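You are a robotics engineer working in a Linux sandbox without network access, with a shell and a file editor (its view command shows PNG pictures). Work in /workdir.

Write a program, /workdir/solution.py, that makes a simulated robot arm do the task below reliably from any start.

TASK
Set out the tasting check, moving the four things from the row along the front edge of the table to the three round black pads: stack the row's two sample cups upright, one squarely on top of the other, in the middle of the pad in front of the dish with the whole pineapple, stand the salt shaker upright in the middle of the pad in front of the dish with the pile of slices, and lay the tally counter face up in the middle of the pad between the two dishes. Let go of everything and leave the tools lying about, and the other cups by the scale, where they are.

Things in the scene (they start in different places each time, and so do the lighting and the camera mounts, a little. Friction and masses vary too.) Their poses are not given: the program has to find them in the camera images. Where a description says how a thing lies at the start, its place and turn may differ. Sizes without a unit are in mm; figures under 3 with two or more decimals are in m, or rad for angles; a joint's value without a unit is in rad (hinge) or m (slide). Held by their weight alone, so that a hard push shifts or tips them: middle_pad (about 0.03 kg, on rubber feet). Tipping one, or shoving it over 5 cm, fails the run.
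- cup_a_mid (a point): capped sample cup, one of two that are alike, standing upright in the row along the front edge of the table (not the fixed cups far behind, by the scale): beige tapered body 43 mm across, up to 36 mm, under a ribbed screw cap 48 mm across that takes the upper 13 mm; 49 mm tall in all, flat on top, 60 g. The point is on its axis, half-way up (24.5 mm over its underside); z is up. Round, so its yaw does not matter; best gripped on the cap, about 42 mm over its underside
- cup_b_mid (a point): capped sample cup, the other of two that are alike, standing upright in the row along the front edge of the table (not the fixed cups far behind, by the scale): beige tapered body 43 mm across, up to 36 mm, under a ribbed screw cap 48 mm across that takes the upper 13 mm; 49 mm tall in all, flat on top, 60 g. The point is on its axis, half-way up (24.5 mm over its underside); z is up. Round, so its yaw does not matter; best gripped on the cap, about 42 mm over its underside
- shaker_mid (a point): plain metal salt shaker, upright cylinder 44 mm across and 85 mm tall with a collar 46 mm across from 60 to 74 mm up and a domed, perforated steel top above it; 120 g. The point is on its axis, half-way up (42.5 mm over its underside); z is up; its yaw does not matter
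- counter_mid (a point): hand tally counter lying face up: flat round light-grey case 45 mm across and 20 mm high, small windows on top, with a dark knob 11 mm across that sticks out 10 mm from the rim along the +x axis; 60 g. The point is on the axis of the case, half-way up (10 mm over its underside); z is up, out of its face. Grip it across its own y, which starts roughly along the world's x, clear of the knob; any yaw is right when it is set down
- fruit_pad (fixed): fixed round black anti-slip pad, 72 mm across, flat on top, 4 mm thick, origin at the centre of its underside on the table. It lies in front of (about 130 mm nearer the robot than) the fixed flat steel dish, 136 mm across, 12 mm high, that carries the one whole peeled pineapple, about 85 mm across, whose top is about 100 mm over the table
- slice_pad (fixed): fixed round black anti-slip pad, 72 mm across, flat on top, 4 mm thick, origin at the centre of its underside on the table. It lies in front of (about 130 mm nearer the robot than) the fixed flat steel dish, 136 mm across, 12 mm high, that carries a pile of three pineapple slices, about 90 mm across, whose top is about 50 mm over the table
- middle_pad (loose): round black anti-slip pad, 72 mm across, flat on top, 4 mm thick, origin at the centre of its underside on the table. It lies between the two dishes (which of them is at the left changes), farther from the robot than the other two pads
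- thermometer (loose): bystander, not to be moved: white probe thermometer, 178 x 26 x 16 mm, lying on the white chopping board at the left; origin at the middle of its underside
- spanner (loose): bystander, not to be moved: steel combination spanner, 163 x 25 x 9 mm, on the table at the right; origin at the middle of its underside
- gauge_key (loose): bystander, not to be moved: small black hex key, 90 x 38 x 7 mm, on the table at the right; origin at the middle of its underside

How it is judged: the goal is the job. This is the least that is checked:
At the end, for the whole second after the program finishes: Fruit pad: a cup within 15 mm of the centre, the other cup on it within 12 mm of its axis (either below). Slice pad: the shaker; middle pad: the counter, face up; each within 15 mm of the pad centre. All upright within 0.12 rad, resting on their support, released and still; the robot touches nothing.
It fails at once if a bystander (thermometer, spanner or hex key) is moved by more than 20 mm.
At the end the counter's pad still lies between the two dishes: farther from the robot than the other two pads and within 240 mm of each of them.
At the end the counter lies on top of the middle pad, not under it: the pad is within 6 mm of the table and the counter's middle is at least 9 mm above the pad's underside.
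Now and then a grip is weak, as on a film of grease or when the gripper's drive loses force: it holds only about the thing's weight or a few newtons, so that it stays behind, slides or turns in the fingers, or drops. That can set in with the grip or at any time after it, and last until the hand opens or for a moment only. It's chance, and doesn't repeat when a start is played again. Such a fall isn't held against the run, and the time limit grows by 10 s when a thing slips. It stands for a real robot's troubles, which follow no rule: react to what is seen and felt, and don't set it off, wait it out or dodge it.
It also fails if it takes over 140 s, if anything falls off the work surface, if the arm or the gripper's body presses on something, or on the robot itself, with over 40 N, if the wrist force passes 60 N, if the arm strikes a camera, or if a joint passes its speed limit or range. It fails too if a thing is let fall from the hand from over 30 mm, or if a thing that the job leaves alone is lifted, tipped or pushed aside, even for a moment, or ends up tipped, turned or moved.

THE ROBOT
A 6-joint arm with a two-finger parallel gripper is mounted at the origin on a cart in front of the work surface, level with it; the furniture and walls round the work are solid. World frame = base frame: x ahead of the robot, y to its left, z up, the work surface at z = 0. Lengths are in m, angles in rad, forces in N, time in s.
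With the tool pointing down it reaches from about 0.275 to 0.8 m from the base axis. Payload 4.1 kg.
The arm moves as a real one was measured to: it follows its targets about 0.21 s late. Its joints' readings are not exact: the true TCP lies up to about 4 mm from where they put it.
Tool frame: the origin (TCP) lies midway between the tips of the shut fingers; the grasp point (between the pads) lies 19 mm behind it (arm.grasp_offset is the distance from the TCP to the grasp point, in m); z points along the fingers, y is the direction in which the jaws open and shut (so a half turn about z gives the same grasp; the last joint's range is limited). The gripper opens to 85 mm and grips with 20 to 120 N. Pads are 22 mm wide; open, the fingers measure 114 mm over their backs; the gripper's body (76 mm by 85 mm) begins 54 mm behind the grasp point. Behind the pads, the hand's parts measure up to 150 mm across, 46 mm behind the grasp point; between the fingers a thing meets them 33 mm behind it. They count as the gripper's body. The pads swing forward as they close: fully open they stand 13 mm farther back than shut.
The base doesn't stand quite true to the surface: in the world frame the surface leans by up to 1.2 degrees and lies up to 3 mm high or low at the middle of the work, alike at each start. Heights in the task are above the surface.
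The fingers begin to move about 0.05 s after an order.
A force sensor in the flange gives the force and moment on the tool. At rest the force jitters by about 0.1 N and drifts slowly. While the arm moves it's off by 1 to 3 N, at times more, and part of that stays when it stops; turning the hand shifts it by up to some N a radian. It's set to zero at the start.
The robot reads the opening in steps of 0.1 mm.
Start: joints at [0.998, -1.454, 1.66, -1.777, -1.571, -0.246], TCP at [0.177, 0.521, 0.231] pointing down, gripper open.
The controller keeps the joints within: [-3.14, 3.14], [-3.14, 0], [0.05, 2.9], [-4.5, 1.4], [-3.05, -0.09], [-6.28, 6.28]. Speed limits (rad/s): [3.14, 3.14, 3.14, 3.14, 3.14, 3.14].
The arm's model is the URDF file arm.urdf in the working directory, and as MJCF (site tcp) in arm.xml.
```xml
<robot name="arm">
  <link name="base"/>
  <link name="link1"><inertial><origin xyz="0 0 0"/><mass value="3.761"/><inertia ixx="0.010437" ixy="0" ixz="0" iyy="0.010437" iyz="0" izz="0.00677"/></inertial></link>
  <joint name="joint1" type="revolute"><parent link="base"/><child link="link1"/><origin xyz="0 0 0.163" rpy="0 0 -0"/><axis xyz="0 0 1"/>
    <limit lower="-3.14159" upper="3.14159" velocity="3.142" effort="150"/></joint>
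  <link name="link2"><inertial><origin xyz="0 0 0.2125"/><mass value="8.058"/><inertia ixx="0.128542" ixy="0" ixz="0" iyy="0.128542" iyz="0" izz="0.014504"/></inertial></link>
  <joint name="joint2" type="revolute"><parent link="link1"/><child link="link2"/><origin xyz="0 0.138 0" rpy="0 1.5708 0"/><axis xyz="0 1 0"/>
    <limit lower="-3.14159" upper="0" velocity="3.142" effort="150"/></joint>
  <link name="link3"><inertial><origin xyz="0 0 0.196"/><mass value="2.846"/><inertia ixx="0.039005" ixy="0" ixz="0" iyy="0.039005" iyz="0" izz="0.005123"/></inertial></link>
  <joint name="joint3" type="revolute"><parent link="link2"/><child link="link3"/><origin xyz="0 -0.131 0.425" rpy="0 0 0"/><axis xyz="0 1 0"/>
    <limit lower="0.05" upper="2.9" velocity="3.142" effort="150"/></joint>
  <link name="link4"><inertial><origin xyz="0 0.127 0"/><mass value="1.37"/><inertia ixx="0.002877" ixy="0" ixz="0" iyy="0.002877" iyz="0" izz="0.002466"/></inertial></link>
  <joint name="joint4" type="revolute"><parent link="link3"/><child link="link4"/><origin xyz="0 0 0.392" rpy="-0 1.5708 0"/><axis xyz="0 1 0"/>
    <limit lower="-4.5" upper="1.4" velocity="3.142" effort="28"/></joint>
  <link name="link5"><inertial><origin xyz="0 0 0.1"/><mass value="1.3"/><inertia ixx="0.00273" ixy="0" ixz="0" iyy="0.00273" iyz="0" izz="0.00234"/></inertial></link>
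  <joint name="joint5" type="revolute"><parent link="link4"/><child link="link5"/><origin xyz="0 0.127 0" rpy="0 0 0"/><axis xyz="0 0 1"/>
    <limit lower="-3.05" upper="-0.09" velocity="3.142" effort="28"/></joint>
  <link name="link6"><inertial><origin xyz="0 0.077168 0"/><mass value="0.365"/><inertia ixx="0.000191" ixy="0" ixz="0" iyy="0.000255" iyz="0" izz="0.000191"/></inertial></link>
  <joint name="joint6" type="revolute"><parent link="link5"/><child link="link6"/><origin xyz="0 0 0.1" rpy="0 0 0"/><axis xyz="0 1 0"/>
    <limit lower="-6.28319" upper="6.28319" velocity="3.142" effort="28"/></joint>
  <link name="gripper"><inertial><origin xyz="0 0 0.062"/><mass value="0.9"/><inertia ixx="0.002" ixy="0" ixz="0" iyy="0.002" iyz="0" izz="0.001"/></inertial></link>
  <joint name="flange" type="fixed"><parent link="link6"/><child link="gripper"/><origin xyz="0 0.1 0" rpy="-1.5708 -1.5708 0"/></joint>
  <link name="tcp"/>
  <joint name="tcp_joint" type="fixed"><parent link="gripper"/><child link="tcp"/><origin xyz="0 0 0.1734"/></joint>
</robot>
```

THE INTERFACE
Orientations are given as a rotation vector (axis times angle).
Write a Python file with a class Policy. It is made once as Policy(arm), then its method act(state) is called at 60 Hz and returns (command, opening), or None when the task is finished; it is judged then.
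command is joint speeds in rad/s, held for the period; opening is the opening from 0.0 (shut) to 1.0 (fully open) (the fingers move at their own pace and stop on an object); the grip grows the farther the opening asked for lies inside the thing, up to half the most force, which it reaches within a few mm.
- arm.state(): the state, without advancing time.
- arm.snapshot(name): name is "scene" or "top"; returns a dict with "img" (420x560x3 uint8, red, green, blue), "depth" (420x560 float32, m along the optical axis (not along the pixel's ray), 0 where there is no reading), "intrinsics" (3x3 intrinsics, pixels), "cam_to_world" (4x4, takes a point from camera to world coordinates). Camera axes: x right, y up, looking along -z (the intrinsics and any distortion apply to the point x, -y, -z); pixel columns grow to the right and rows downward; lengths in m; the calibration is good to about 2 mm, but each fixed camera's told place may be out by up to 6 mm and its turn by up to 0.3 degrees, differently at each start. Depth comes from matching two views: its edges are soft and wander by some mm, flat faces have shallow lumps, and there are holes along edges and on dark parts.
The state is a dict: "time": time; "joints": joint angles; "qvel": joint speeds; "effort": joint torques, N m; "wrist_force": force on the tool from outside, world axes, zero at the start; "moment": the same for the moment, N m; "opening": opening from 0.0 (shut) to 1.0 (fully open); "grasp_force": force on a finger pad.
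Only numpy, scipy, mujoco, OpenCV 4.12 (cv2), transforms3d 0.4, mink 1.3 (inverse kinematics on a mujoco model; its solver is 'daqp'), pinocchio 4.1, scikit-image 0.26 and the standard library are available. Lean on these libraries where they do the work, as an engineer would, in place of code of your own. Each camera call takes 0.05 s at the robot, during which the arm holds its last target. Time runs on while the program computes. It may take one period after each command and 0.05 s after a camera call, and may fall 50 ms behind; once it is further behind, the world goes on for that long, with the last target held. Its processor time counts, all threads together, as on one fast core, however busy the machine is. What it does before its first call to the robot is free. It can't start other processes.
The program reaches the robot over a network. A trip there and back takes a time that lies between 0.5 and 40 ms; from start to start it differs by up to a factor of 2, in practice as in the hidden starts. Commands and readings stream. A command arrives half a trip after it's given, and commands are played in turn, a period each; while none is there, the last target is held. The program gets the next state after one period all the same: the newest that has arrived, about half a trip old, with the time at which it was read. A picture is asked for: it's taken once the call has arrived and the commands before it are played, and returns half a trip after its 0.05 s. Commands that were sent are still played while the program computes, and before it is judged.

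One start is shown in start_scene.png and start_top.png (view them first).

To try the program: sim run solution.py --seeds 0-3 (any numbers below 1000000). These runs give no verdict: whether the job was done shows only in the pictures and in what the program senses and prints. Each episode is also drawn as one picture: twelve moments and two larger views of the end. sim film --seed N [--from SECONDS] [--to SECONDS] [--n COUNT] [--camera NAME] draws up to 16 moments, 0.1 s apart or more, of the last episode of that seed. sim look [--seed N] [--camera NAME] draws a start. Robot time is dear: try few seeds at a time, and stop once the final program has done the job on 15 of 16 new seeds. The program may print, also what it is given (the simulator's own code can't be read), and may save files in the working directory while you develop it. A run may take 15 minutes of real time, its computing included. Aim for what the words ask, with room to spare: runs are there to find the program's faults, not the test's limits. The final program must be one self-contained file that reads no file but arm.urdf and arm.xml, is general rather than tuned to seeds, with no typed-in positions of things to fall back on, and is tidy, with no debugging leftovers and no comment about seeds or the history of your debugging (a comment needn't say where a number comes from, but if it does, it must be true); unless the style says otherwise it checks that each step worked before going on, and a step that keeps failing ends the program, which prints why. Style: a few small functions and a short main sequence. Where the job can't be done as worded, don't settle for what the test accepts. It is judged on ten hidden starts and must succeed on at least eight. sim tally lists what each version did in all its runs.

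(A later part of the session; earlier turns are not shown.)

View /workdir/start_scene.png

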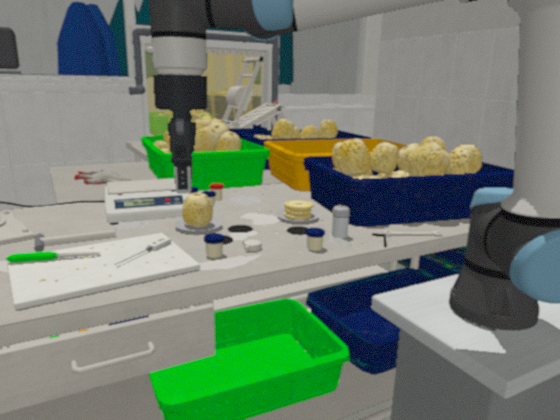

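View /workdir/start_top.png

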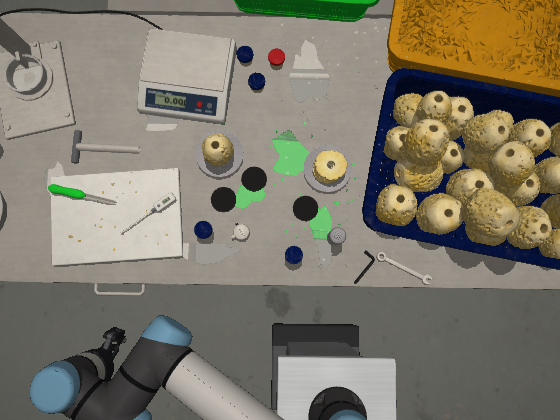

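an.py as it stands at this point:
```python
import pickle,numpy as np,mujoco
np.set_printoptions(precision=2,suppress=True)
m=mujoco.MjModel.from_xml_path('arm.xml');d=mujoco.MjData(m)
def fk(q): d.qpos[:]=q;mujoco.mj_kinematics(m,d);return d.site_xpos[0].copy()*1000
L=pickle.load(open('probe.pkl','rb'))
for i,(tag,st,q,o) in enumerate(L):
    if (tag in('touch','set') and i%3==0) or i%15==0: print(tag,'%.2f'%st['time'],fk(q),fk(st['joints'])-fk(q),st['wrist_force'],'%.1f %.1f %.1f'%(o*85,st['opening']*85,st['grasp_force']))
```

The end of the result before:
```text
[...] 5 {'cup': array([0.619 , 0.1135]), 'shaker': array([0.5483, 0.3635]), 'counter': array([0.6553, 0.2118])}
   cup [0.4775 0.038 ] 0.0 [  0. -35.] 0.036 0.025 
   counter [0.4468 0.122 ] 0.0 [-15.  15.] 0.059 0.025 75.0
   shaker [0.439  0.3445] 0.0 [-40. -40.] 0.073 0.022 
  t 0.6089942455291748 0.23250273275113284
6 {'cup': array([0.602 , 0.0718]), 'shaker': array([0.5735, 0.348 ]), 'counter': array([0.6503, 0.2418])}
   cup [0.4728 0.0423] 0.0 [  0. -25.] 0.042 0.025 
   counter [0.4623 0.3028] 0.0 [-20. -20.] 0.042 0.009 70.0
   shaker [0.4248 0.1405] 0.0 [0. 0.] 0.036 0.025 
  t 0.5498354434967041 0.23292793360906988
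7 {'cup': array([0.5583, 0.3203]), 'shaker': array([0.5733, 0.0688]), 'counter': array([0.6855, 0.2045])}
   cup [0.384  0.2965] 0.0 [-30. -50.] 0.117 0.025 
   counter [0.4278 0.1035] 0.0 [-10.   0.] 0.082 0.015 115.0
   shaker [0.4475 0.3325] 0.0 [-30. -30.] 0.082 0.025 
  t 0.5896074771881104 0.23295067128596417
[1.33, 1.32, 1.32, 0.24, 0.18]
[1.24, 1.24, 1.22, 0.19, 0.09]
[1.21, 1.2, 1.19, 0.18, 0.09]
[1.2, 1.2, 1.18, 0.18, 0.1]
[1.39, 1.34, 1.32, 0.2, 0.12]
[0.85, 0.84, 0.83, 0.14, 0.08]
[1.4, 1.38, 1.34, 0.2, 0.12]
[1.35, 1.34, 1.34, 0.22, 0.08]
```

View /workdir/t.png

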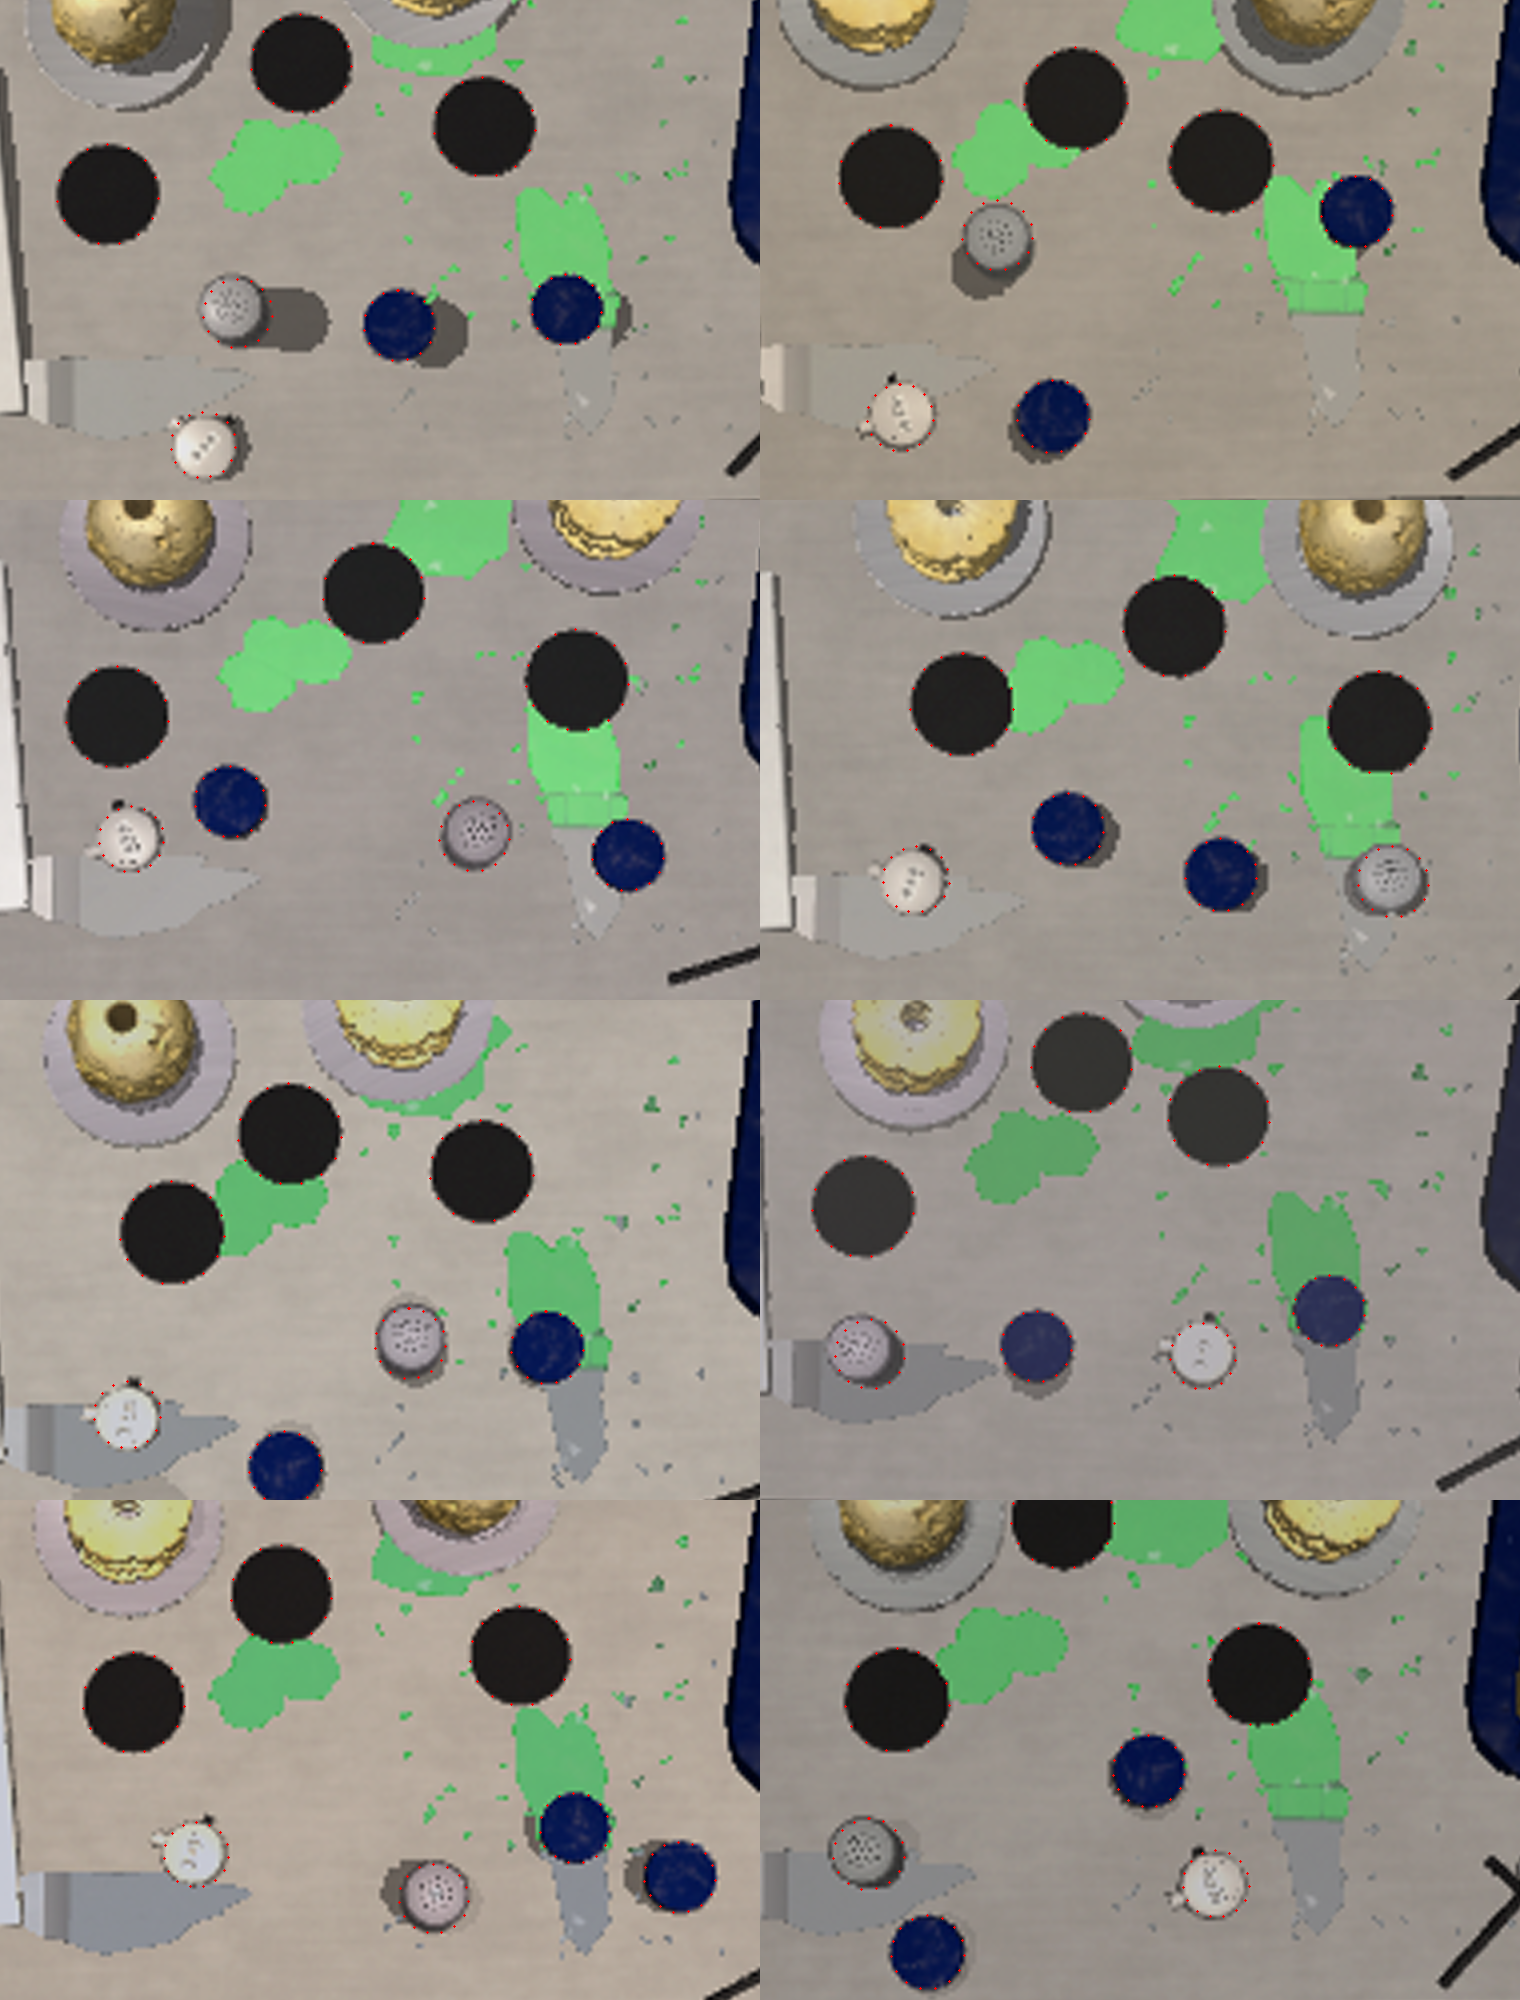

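```bash
cd /workdir; mkdir -p logs; cat > tail.py <<'E'

# ---- development logging
import pickle, os, sys
np.set_printoptions(precision=1, suppress=True)
_P, _V, _grip, _carry, _feel = Policy, View.__init__, Robot.grip, Robot.carry, Robot.feel_down
_log = {'states': [], 'views': []}
def _vi(s, shots, table):
    _V(s, shots, table); _log['views'].append((shots, table))
View.__init__ = _vi
def _c(s, job):
    print('%.1f' % s.state['time'], job.thing.kind.name, job.thing.xy*1e3, '->', job.goal.xy*1e3, 'yaw', np.degrees([job.pick_yaw, job.place_yaw]), 'lift %.0f room %.0f w %.1f f %.0f' % (1e3*(job.carry_z-job.thing.kind.grip), job.room*1e3, s.width()*1e3, s.state['grasp_force']))
    yield from _carry(s, job)
    print('     set down at dz %.1f' % (1e3*(s.position[2]-job.goal.base-job.thing.kind.grip)))
Robot.carry = _c
class Policy(_P):
    def act(s, st):
        r = _P.act(s, st)
        _log['states'].append((st, s.robot.position, s.robot.jaws, s.robot.held and s.robot.held.name))
        if r is None:
            v = View(*_log['views'][-1]); pads = find_pads(View(*_log['views'][0])); _log['views'] = _log['views'][:-2]
            print('offset', s.robot.offset*1e3, 'final', [(k.name, t.base, (t.xy-pads[k])*1e3) for k in (CUP, SHAKER, COUNTER) for t in v.find(k)])
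            _log['scene'] = [s.robot.arm.snapshot('scene') for _ in range(3)]
            name = 'logs/%.0f_%.0f.pkl' % tuple(pads[CUP]*1e4); print(name); pickle.dump(_log, open(name, 'wb'))
        return r
E
cat solution.py tail.py > dev.py; sim run dev.py --seeds 0-2
```

```text
seed 0: ran (98.36 s, 1.89 s of it while the program computed)
  peaks (forces smoothed over 0.04 s; joint_speed as a share of its limit): {'wrist_N': 15.42, 'joint_speed': 0.61}
  printed:
    26.2 shaker [449.  25.] -> [576.5 313.3] yaw [0. 0.] lift 83 room 25 w 43.6 f 60
         set down at dz 0.4
    41.7 cup [454.8 136. ] -> [564.3  23. ] yaw [  0. -30.] lift 97 room 21 w 46.3 f 60
         set down at dz 0.5
    56.8 cup [490.5 238.5] -> [564.5  21. ] yaw [0. 0.] lift 98 room 25 w 46.3 f 60
         set down at dz 0.0
    71.2 counter [453.5 341.8] -> [632.3 165.5] yaw [-10. -10.] lift 97 room 25 w 42.9 f 50
         set down at dz -4.4
    88.1 shaker [567.5 311.8] -> [576.5 313.3] yaw [-60. -60.] lift 82 room 15 w 43.2 f 60
         set down at dz 0.6
    Done: everything was seen in its place.
    offset [-5.3 -0.8 -6.9] final [('cup', np.float64(0.053000000000000005), array([-0.5, -1.8])), ('shaker', np.float64(0.004), array([-1.3,  0. ])), ('counter', np.float64(0.004), array([-1.7,  2. ]))]
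    logs/5643_230.pkl
seed 1: ran (84.93 s, 1.97 s of it while the program computed)
  peaks (forces smoothed over 0.04 s; joint_speed as a share of its limit): {'wrist_N': 17.49, 'joint_speed': 0.61}
  printed:
    24.5 shaker [514.  266.5] -> [565. 344.] yaw [0. 0.] lift 43 room 25 w 43.8 f 48
    25.1 s: the shaker slipped out of the fingers
    33.0 shaker [516.8 266.5] -> [565. 344.] yaw [0. 0.] lift 36 room 25 w 43.6 f 60
         set down at dz 0.3
    44.6 counter [398.  337.5] -> [618.  214.8] yaw [10. 10.] lift 61 room 25 w 42.6 f 60
         set down at dz 1.9
    59.8 cup [528.5  27. ] -> [571.8 114.3] yaw [ 0. 15.] lift 99 room 25 w 46.3 f 60
         set down at dz 0.3
    73.9 cup [394.3 240.5] -> [573.5 113. ] yaw [0. 0.] lift 87 room 25 w 46.3 f 60
         set down at dz 0.7
    Done: everything was seen in its place.
    offset [ 1.5 -8.  -1.3] final [('cup', np.float64(0.053000000000000005), array([ 1.2, -1.8])), ('shaker', np.float64(0.004), array([1.8, 0. ])), ('counter', np.float64(0.004), array([-1.5, -2.8]))]
    logs/5718_1143.pkl
seed 2: ran (79.22 s, 1.77 s of it while the program computed)
  peaks (forces smoothed over 0.04 s; joint_speed as a share of its limit): {'wrist_N': 15.31, 'joint_speed': 0.67}
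  printed:
    25.6 shaker [480.3 274.5] -> [615.8 100. ] yaw [0. 0.] lift 49 room 25 w 43.6 f 60
         set down at dz 0.8
    39.9 cup [471.  166.3] -> [574.8 369.5] yaw [ 0. 35.] lift 36 room 25 w 46.3 f 60
         set down at dz -0.4
    52.8 counter [394.8 303.5] -> [666.  229.5] yaw [-40.  15.] lift 36 room 25 w 42.6 f 60
         set down at dz 0.7
    67.4 cup [485.8  52.8] -> [575.8 371. ] yaw [0. 0.] lift 86 room 25 w 46.3 f 60
         set down at dz -1.3
    Done: everything was seen in its place.
    offset [-7.  -1.3 -1.2] final [('cup', np.float64(0.053000000000000005), array([0.7, 3. ])), ('shaker', np.float64(0.004), array([2. , 1.5])), ('counter', np.float64(0.0), array([ 0.5, -2.5]))]
    logs/5748_3695.pkl
seed 0 drawn, picture: /workdir/pics/film_12_0.png
seed 1 drawn, picture: /workdir/pics/film_12_1.png
seed 2 drawn, picture: /workdir/pics/film_12_2.png
3 run
```

View /workdir/pics/film_12_0.png

```bash
cd /workdir; cat > an.py <<'E'
import pickle,numpy as np,sys
np.set_printoptions(precision=1,suppress=True)
L=pickle.load(open(sys.argv[1],'rb'))['states'];a,b,n=float(sys.argv[2]),float(sys.argv[3]),int(sys.argv[4])
for i,(st,p,j,h) in enumerate(L):
    if a<=st['time']<=b and i%n==0: print('%.2f'%st['time'],p*1e3,st['wrist_force'],'jaws %.1f w %.1f f %.1f'%(j*1e3,st['opening']*85,st['grasp_force']),h)
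E
python an.py logs/5643_230.pkl 25.8 35.5 8; echo; python an.py logs/5643_230.pkl 70.8 81 8; echo; python an.py logs/5718_1143.pkl 24 25.4 3
```

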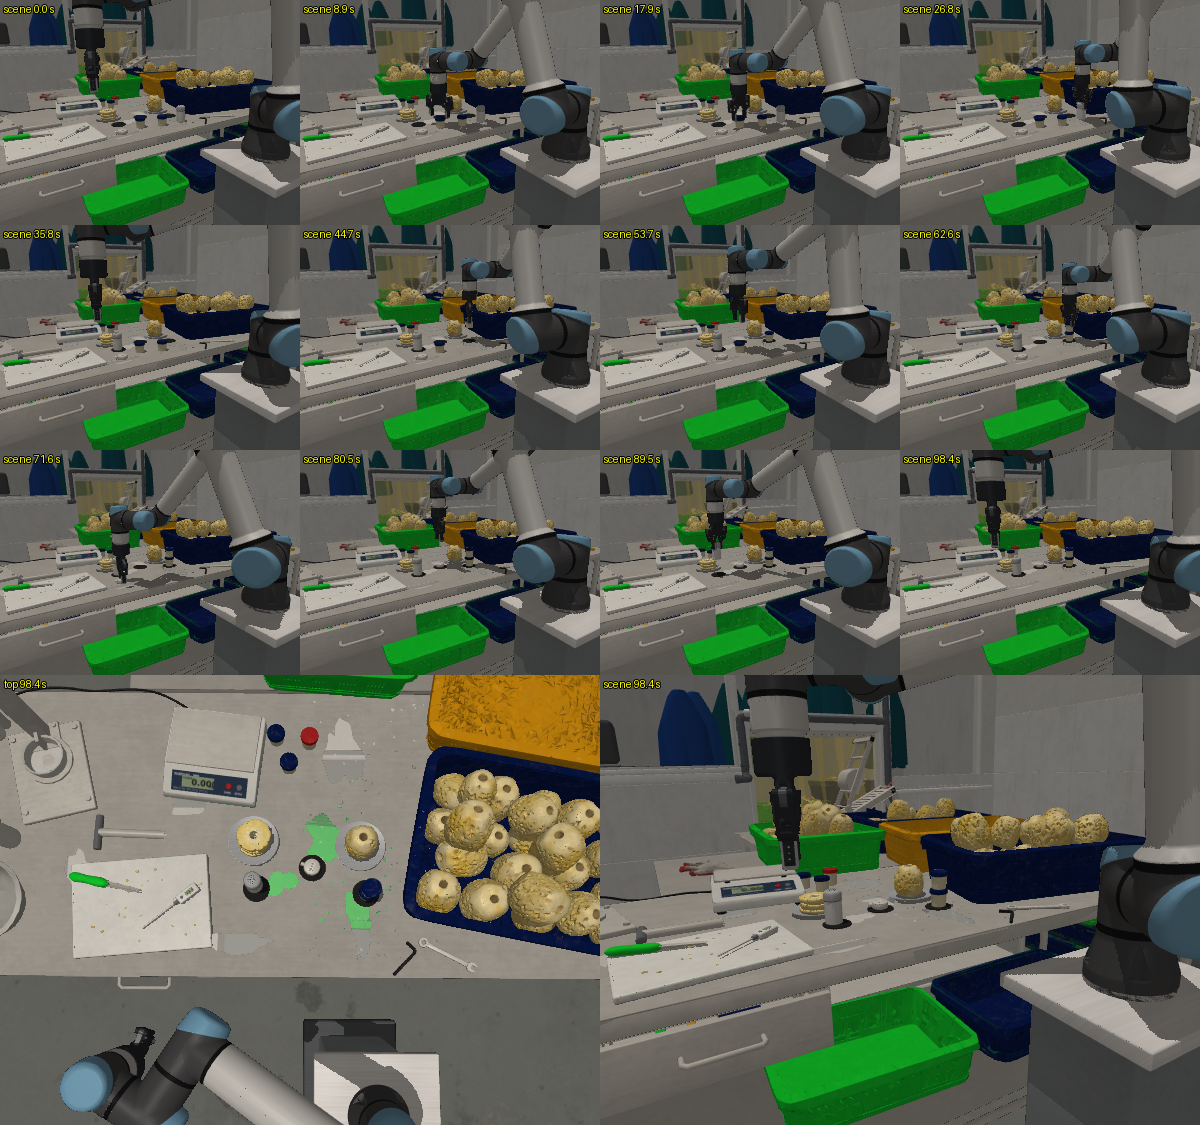

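```text
25.91 [449.   25.   45.8] [-2.7  0.2  0.9] jaws 43.3 w 47.9 f 0.4 None
26.04 [449.   25.   45.8] [-6.4  0.4 12.7] jaws 38.0 w 43.6 f 59.7 None
26.18 [449.   25.   45.8] [-4.3  0.7  7.8] jaws 36.7 w 43.6 f 59.7 None
26.31 [449.   25.   46.2] [-4.2  0.3  7.8] jaws 36.7 w 43.6 f 59.7 shaker
26.44 [449.   25.   51.3] [-2.3  0.3  4. ] jaws 36.7 w 43.6 f 60.3 shaker
26.57 [449.   25.   63.9] [-2.7 -0.  -1.9] jaws 36.7 w 43.6 f 61.0 shaker
26.71 [449.   25.   82.3] [-3.1  0.2 -2.6] jaws 36.7 w 43.6 f 61.0 shaker
26.84 [449.  25. 102.] [-5.1  0.1 -2.1] jaws 36.7 w 43.6 f 61.0 shaker
26.98 [449.   25.  117.9] [-3.6 -0.3 -1.3] jaws 36.7 w 43.6 f 61.0 shaker
27.11 [449.   25.  126.7] [-1.5  0.8 -1.9] jaws 36.7 w 43.6 f 61.0 shaker
27.24 [449.   25.  128.7] [-2.8  0.5 -1.4] jaws 36.7 w 43.6 f 61.0 shaker
27.38 [449.1  25.3 128.7] [-2.8  0.3 -1.7] jaws 36.7 w 43.6 f 61.0 shaker
27.51 [450.2  27.7 128.7] [-2.3  0.8 -0.9] jaws 36.7 w 43.6 f 61.0 shaker
27.64 [453.   33.9 128.7] [-3.4  0.1 -1.6] jaws 36.7 w 43.6 f 61.0 shaker
27.77 [457.8  44.9 128.7] [-3.4 -0.2 -1.5] jaws 36.7 w 43.6 f 61.0 shaker
27.91 [464.9  60.9 128.7] [-2.2 -1.4 -1.6] jaws 36.7 w 43.6 f 61.0 shaker
28.04 [474.   81.6 128.7] [-2.6 -0.8 -0.4] jaws 36.7 w 43.6 f 61.0 shaker
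28.18 [485.  106.4 128.7] [-2.8 -0.2 -1.9] jaws 36.7 w 43.6 f 61.0 shaker
28.31 [497.3 134.1 128.7] [-3.7 -0.1 -1.6] jaws 36.7 w 43.6 f 61.0 shaker
28.44 [510.3 163.5 128.7] [-4.9 -1.2 -1.4] jaws 36.7 w 43.6 f 61.0 shaker
28.57 [523.4 193.2 128.7] [-1.6 -0.4 -2.1] jaws 36.7 w 43.6 f 61.0 shaker
28.71 [536.  221.7 128.7] [-2.9  0.6 -1.3] jaws 36.7 w 43.6 f 61.0 shaker
28.84 [547.5 247.8 128.7] [-3.6 -1.6 -2. ] jaws 36.7 w 43.6 f 61.0 shaker
28.98 [557.4 270.1 128.7] [-1.1  1.8 -1. ] jaws 36.7 w 43.6 f 61.0 shaker
29.11 [565.3 287.9 128.7] [-2.3  1.  -0.6] jaws 36.7 w 43.6 f 61.0 shaker
29.24 [571.  300.8 128.7] [-3.1 -1.  -1.9] jaws 36.7 w 43.6 f 61.0 shaker
29.38 [574.5 308.7 128.7] [-3.7 -0.2 -1.2] jaws 36.7 w 43.6 f 61.0 shaker
29.51 [576.1 312.4 128.7] [-3.6  1.4 -1.8] jaws 36.7 w 43.6 f 61.0 shaker
29.64 [576.5 313.2 128.7] [-2.7  0.6 -2.5] jaws 36.7 w 43.6 f 61.0 shaker
29.77 [576.5 313.3 127. ] [-3.3  0.9 -1.1] jaws 36.7 w 43.6 f 61.0 shaker
29.91 [576.5 313.3 113.9] [-2.8  0.5 -1.6] jaws 36.7 w 43.6 f 61.0 shaker
30.04 [576.5 313.3  94.6] [-3.1 -0.4 -0.6] jaws 36.7 w 43.6 f 61.0 shaker
30.18 [576.5 313.3  83.1] [-2.3 -0.1  0.1] jaws 36.7 w 43.6 f 61.0 shaker
30.31 [576.5 313.3  82. ] [-2.3  0.4 -1.6] jaws 36.7 w 43.6 f 61.0 shaker
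30.44 [576.5 313.3  82. ] [-2.4 -0.4 -1.6] jaws 36.7 w 43.6 f 61.0 shaker
30.57 [576.5 313.3  82. ] [-2.9 -0.5 -1.5] jaws 36.7 w 43.6 f 61.0 shaker
30.71 [576.5 313.3  80.9] [-3.   0.3 -1.3] jaws 36.7 w 43.6 f 61.0 shaker
30.84 [576.5 313.3  78.8] [-2.7  0.4 -0.9] jaws 36.7 w 43.6 f 61.0 shaker
30.98 [576.5 313.3  76.7] [-3.4 -0.1 -0.8] jaws 36.7 w 43.6 f 61.0 shaker
31.11 [576.5 313.3  74.5] [-3.  -0.1 -1.2] jaws 36.7 w 43.6 f 61.0 shaker
31.24 [576.5 313.3  72.4] [-2.5  0.6 -1.5] jaws 36.7 w 43.6 f 61.0 shaker
31.38 [576.5 313.3  70.3] [-2.9  0.  -1.6] jaws 36.7 w 43.6 f 61.0 shaker
31.51 [576.5 313.3  68.1] [-3.2  0.5 -0.7] jaws 36.7 w 43.6 f 61.0 shaker
31.64 [576.5 313.3  66. ] [-3.3  0.4 -1.1] jaws 36.7 w 43.6 f 61.0 shaker
31.77 [576.5 313.3  63.9] [-2.7  0.2 -0.9] jaws 36.7 w 43.6 f 61.0 shaker
31.91 [576.5 313.3  61.7] [-2.5 -0.2 -1.6] jaws 36.7 w 43.6 f 61.0 shaker
32.04 [576.5 313.3  59.6] [-2.5  0.7 -1.3] jaws 36.7 w 43.6 f 61.0 shaker
32.17 [576.5 313.3  57.5] [-3.2  0.2 -0.7] jaws 36.7 w 43.6 f 61.0 shaker
32.31 [576.5 313.3  55.3] [-2.1 -0.2 -1.8] jaws 36.7 w 43.6 f 61.0 shaker
32.44 [576.5 313.3  53.2] [-3.1  0.3 -1. ] jaws 36.7 w 43.6 f 61.0 shaker
32.58 [576.5 313.3  52.2] [-2.9  0.  -0.9] jaws 36.7 w 43.6 f 61.0 shaker
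32.71 [576.5 313.3  51.4] [-2.8  0.3 -1.3] jaws 36.7 w 43.6 f 61.0 shaker
32.84 [576.5 313.3  50.6] [-2.9  0.2 -1.1] jaws 36.7 w 43.6 f 61.0 shaker
32.98 [576.5 313.3  49.8] [-3.2  0.3 -0.8] jaws 36.7 w 43.6 f 61.0 shaker
33.11 [576.5 313.3  49. ] [-3.1  0.4 -0.7] jaws 36.7 w 43.6 f 61.0 shaker
33.24 [576.5 313.3  50.4] [-7.  -0.2  8.4] jaws 36.7 w 43.6 f 61.9 shaker
33.38 [576.5 313.3  50.4] [-5.1  0.1  3.4] jaws 36.7 w 43.6 f 61.4 shaker
33.51 [576.5 313.3  50.4] [-3.5  0.5  0.2] jaws 65.6 w 43.6 f 61.1 None
33.64 [576.5 313.3  50.4] [-2.6  0.4  0.4] jaws 65.6 w 50.6 f 0.0 None
33.77 [576.5 313.3  50.4] [-2.6  0.3  0.3] jaws 65.6 w 65.4 f 0.0 None
33.91 [576.5 313.3  56.2] [-2.6  0.1  0.1] jaws 65.6 w 65.5 f 0.0 None
34.04 [576.5 313.3  82. ] [-2.3 -0.   0.1] jaws 65.6 w 65.5 f 0.0 None
34.17 [576.5 313.3 118.4] [-3.6 -0.9 -1.6] jaws 65.6 w 65.5 f 0.0 None
34.31 [576.5 313.3 144.2] [-3.5  0.2 -1.9] jaws 65.6 w 65.5 f 0.0 None
34.44 [576.5 313.3 150. ] [-3.5 -0.   0. ] jaws 65.6 w 65.5 f 0.0 None
34.58 [573.5 314.9 150.6] [-3.5 -0.6  0.7] jaws 65.6 w 65.5 f 0.0 None
34.71 [555.8 324.2 154.4] [-2.6 -0.4  0.2] jaws 65.6 w 65.5 f 0.0 None
34.84 [517.6 344.2 162.4] [-2.   0.4 -0.2] jaws 65.6 w 65.5 f 0.0 None
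34.98 [460.8 374.1 174.4] [-2.3 -2.  -0.6] jaws 65.6 w 65.5 f 0.0 None
35.11 [392.3 410.1 188.8] [ 0.7 -1.6 -0.2] jaws 65.6 w 65.5 f 0.0 None
35.24 [321.9 447.1 203.7] [-1.1 -1.3  1.7] jaws 65.6 w 65.5 f 0.0 None
35.38 [259.7 479.8 216.8] [-0.1  1.3  0.2] jaws 65.6 w 65.5 f 0.0 None

70.87 [453.5 341.8   3.3] [-1.5  0.5  1. ] jaws 42.3 w 46.9 f 0.3 None
71.00 [453.5 341.8   3.3] [-3.7 -0.8  9.1] jaws 37.0 w 42.6 f 59.6 None
71.13 [453.5 341.8   3.3] [-1.1  0.5  2. ] jaws 35.7 w 42.5 f 61.1 None
71.27 [453.5 341.8   3.6] [-1.5  0.3 -0.4] jaws 35.7 w 44.1 f 15.5 counter
71.40 [453.5 341.8   7.4] [-1.3  0.5 -0.5] jaws 35.7 w 44.1 f 13.6 counter
71.53 [453.5 341.8  17.6] [-1.2  0.3 -0.2] jaws 35.7 w 44.1 f 13.5 counter
71.67 [453.5 341.8  33.6] [-1.2  0.2 -1.4] jaws 35.7 w 44.1 f 13.5 counter
71.80 [453.5 341.8  53. ] [-2.4 -0.1 -1.2] jaws 35.7 w 44.1 f 13.5 counter
71.93 [453.5 341.8  72.2] [-1.9  0.2 -1.2] jaws 35.7 w 44.1 f 13.5 counter
72.07 [453.5 341.8  87.6] [-1.   0.6  0.2] jaws 35.7 w 44.1 f 13.5 counter
72.20 [453.5 341.8  97. ] [-1.1  0.3 -1.1] jaws 35.7 w 44.1 f 13.5 counter
72.33 [453.5 341.8 100.1] [-0.7 -0.2  0. ] jaws 35.7 w 44.1 f 13.5 counter
72.47 [453.6 341.7 100.3] [-0.9  0.2 -0.5] jaws 35.7 w 44.1 f 13.5 counter
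72.60 [455.2 340.1 100.3] [-1.4 -0.  -0.3] jaws 35.7 w 44.1 f 13.5 counter
72.73 [460.5 334.9 100.3] [-1.7  0.4 -0.4] jaws 35.7 w 44.1 f 13.5 counter
72.87 [470.4 325.1 100.3] [-2.   0.8 -0.9] jaws 35.7 w 44.1 f 13.5 counter
73.00 [485.1 310.5 100.3] [-1.2  0.6 -2. ] jaws 35.7 w 44.1 f 13.5 counter
73.13 [504.  292.  100.3] [-2.7  0.8 -0.8] jaws 35.7 w 44.1 f 13.5 counter
73.27 [525.7 270.6 100.3] [-2.   0.6 -0.9] jaws 35.7 w 44.1 f 13.5 counter
73.40 [548.6 247.9 100.3] [-2.5 -1.6  0.4] jaws 35.7 w 44.1 f 13.5 counter
73.53 [571.2 225.7 100.3] [-1.2  0.3 -1.1] jaws 35.7 w 44.1 f 13.5 counter
73.67 [591.6 205.5 100.3] [-2.   0.8  1.3] jaws 35.7 w 44.1 f 13.5 counter
73.80 [608.5 188.9 100.3] [-1.3  1.5 -0.4] jaws 35.7 w 44.1 f 13.5 counter
73.93 [620.9 176.7 100.3] [ 0.   0.4 -1.1] jaws 35.7 w 44.1 f 13.5 counter
74.07 [628.5 169.2 100.3] [-1.1  0.3 -0.2] jaws 35.7 w 44.1 f 13.5 counter
74.20 [631.7 166.  100.3] [-1.5 -0.  -1. ] jaws 35.7 w 44.1 f 13.5 counter
74.33 [632.3 165.5 100.3] [-1.7 -0.  -1.2] jaws 35.7 w 44.1 f 13.5 counter
74.47 [632.3 165.5  97.8] [-2.2  0.4 -0.4] jaws 35.7 w 44.1 f 13.5 counter
74.60 [632.3 165.5  86.2] [-1.7  0.3  0.1] jaws 35.7 w 44.1 f 13.5 counter
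74.73 [632.3 165.5  67.4] [-1.2  0.9  0.2] jaws 35.7 w 44.1 f 13.5 counter
74.87 [632.3 165.5  49.8] [-1.   0.3 -0.9] jaws 35.7 w 44.1 f 13.5 counter
75.00 [632.3 165.5  40.6] [-1.5 -0.  -0.6] jaws 35.7 w 44.1 f 13.5 counter
75.13 [632.3 165.5  39.5] [-1.5  1.3 -1.3] jaws 35.7 w 44.1 f 13.5 counter
75.27 [632.3 165.5  39.5] [-1.6  0.8 -0.5] jaws 35.7 w 44.1 f 13.5 counter
75.40 [632.3 165.5  39.5] [-0.9  0.6  0.1] jaws 35.7 w 44.1 f 13.5 counter
75.53 [632.3 165.5  37.9] [-1.3  0.5 -0.4] jaws 35.7 w 44.1 f 13.5 counter
75.67 [632.3 165.5  35.8] [-1.4  0.2  0.1] jaws 35.7 w 44.1 f 13.5 counter
75.80 [632.3 165.5  33.6] [-1.4  0.5  0.3] jaws 35.7 w 44.1 f 13.5 counter
75.93 [632.3 165.5  31.5] [-1.3  0.8  0.1] jaws 35.7 w 44.1 f 13.5 counter
76.07 [632.3 165.5  29.4] [-1.8  0.3 -0.1] jaws 35.7 w 44.1 f 13.5 counter
76.20 [632.3 165.5  27.2] [-1.2  0.3 -0.3] jaws 35.7 w 44.1 f 13.5 counter
76.33 [632.3 165.5  25.1] [-1.6  0.5 -0.1] jaws 35.7 w 44.1 f 13.5 counter
76.47 [632.3 165.5  23. ] [-1.5  0.8 -0.5] jaws 35.7 w 44.1 f 13.5 counter
76.60 [632.3 165.5  20.8] [-2.1  0.2 -0.4] jaws 35.7 w 44.1 f 13.5 counter
76.73 [632.3 165.5  18.7] [-2.1  0.1 -0.5] jaws 35.7 w 44.1 f 13.5 counter
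76.87 [632.3 165.5  16.6] [-1.7  0.1  0.1] jaws 35.7 w 44.1 f 13.5 counter
77.00 [632.3 165.5  14.4] [-1.3  0.4 -0.2] jaws 35.7 w 44.1 f 13.5 counter
77.13 [632.3 165.5  12.3] [-1.9  0.2 -0.2] jaws 35.7 w 44.1 f 13.5 counter
77.27 [632.3 165.5  10.3] [-1.8  0.9  0.1] jaws 35.7 w 44.1 f 13.5 counter
77.40 [632.3 165.5   9.5] [-1.   0.4  0.3] jaws 35.7 w 44.1 f 13.5 counter
77.53 [632.3 165.5   8.7] [-1.6  0.6  0.1] jaws 35.7 w 44.1 f 13.5 counter
77.67 [632.3 165.5   7.9] [-1.7  0.6 -0.6] jaws 35.7 w 44.1 f 13.5 counter
77.80 [632.3 165.5   7.1] [-1.9  0.4 -0.4] jaws 35.7 w 44.1 f 13.5 counter
77.93 [632.3 165.5   6.3] [-0.9  0.3 -0.1] jaws 35.7 w 44.1 f 13.5 counter
78.07 [632.3 165.5   5.5] [-2.5  0.2  1.6] jaws 35.7 w 44.1 f 14.0 counter
78.20 [632.3 165.5   4.7] [-2.7  0.3  1.4] jaws 35.7 w 44.2 f 13.5 counter
78.33 [632.3 165.5   3.9] [-2.3  0.4  1.3] jaws 35.7 w 44.2 f 13.5 counter
78.47 [632.3 165.5   3.1] [-2.3  0.3  1.8] jaws 35.7 w 44.2 f 13.5 counter
78.60 [632.3 165.5   2.3] [-2.6  0.7  1.5] jaws 35.7 w 44.2 f 13.5 counter
78.73 [632.3 165.5   1.5] [-2.6  0.8  1.5] jaws 35.7 w 44.2 f 13.5 counter
78.87 [632.3 165.5   3.1] [-3.5  0.3  8.7] jaws 35.7 w 44.3 f 14.0 counter
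79.00 [632.3 165.5   3.1] [-1.6  0.2  2.9] jaws 35.7 w 44.3 f 10.9 counter
79.13 [632.3 165.5   3.1] [-1.4  0.5  0. ] jaws 66.3 w 44.3 f 9.4 None
79.27 [632.3 165.5   3.1] [-1.7  0.6  0.5] jaws 66.3 w 51.4 f 0.0 None
79.40 [632.3 165.5   3.1] [-1.6  0.4  0.4] jaws 66.3 w 66.2 f 0.0 None
79.53 [632.3 165.5   6.1] [-1.5  0.2  0.3] jaws 66.3 w 66.3 f 0.0 None
79.67 [632.3 165.5  21.8] [-1.2  0.4 -0.3] jaws 66.3 w 66.3 f 0.0 None
79.80 [632.3 165.5  51.5] [-1.7 -0.1 -0.9] jaws 66.3 w 66.3 f 0.0 None
79.93 [632.3 165.5  88.2] [-1.5  1.4 -0.5] jaws 66.3 w 66.3 f 0.0 None
80.07 [632.3 165.5 121.6] [-1.1 -0.9 -1.5] jaws 66.3 w 66.3 f 0.0 None
80.20 [632.3 165.5 142.9] [-3.1 -0.2  0.2] jaws 66.3 w 66.3 f 0.0 None
80.33 [632.3 165.5 149.8] [-1.7  0.3  1.2] jaws 66.3 w 66.3 f 0.0 None
80.47 [631.8 165.9 150.1] [-1.3 -0.5  0.6] jaws 66.3 w 66.3 f 0.0 None
80.60 [625.2 171.1 151.3] [-1.4  0.1 -0.2] jaws 66.3 w 66.3 f 0.0 None
80.73 [606.1 186.1 154.8] [-0.3 -0.7  0.5] jaws 66.3 w 66.3 f 0.0 None
80.87 [572.3 212.8 161.1] [0.3 0.3 0.6] jaws 66.3 w 66.3 f 0.0 None
81.00 [524.6 250.4 169.9] [ 0.6 -1.1  0.1] jaws 66.3 w 66.3 f 0.0 None

24.04 [514.  266.5  45.8] [1.5 1.7 0.4] jaws 47.3 w 51.2 f 0.0 None
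24.09 [514.  266.5  45.8] [1.7 1.8 0.4] jaws 45.3 w 49.2 f 0.0 None
24.14 [514.  266.5  45.8] [1.6 1.9 0.1] jaws 43.3 w 47.3 f 0.0 None
24.19 [514.  266.5  45.8] [0.8 1.7 0.9] jaws 41.3 w 45.3 f 0.2 None
24.24 [514.  266.5  45.8] [-0.8  0.9  8.2] jaws 39.3 w 43.8 f 44.7 None
24.29 [514.  266.5  45.8] [0.5 1.2 4.6] jaws 37.3 w 43.6 f 60.3 None
24.34 [514.  266.5  45.8] [0.8 1.6 4.8] jaws 36.7 w 43.6 f 60.3 None
24.39 [514.  266.5  45.8] [0.5 1.5 4.8] jaws 36.7 w 43.6 f 60.3 None
24.44 [514.  266.5  45.8] [1.1 1.4 4.1] jaws 36.7 w 43.6 f 60.6 None
24.49 [514.  266.5  45.9] [ 1.9  1.8 -0.1] jaws 36.7 w 44.3 f 24.8 shaker
24.54 [514.  266.5  47.1] [1.7 1.5 0.5] jaws 36.7 w 44.7 f 7.4 shaker
24.59 [514.  266.5  50.3] [1.6 1.5 0.3] jaws 36.7 w 44.7 f 6.2 shaker
24.64 [514.  266.5  55.6] [ 1.5  1.6 -0.7] jaws 36.7 w 44.7 f 6.0 shaker
24.69 [514.  266.5  62.4] [ 1.5  1.9 -1. ] jaws 36.7 w 44.7 f 5.8 shaker
24.74 [514.  266.5  69.9] [ 2.2  2.  -1.5] jaws 36.7 w 44.7 f 5.7 shaker
24.79 [514.  266.5  77.1] [ 2.   1.7 -1.8] jaws 36.7 w 44.7 f 5.3 shaker
24.84 [514.  266.5  83. ] [ 0.8  1.7 -1.2] jaws 36.7 w 44.7 f 4.9 shaker
24.89 [514.  266.5  86.9] [ 1.4  1.5 -1.4] jaws 36.7 w 44.7 f 4.3 shaker
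24.94 [514.  266.5  88.7] [ 1.5  1.8 -1.3] jaws 36.7 w 44.7 f 3.2 shaker
24.99 [514.  266.5  89. ] [ 2.4  1.3 -1.3] jaws 36.7 w 44.3 f 4.9 shaker
25.04 [514.2 266.7  89. ] [-0.1  1.5  5.3] jaws 36.7 w 40.2 f 5.8 shaker
25.09 [514.2 266.7  89. ] [2.4 1.4 1.3] jaws 60.9 w 36.9 f 0.0 None
25.14 [514.2 266.7  89. ] [2.  1.5 1. ] jaws 60.9 w 37.2 f 0.0 None
25.19 [514.2 266.7  89. ] [1.9 1.1 0.4] jaws 60.9 w 43.8 f 0.0 None
25.24 [514.2 266.7  89. ] [1.3 1.3 0.5] jaws 60.9 w 51.1 f 0.0 None
25.29 [514.2 266.7  89. ] [1.6 1.7 0.4] jaws 60.9 w 58.4 f 0.0 None
25.34 [514.2 266.7  89. ] [ 1.4  1.6 -0. ] jaws 60.9 w 60.9 f 0.0 None
25.39 [514.2 266.7  89.7] [0.8 1.6 0. ] jaws 60.9 w 60.9 f 0.0 None
```

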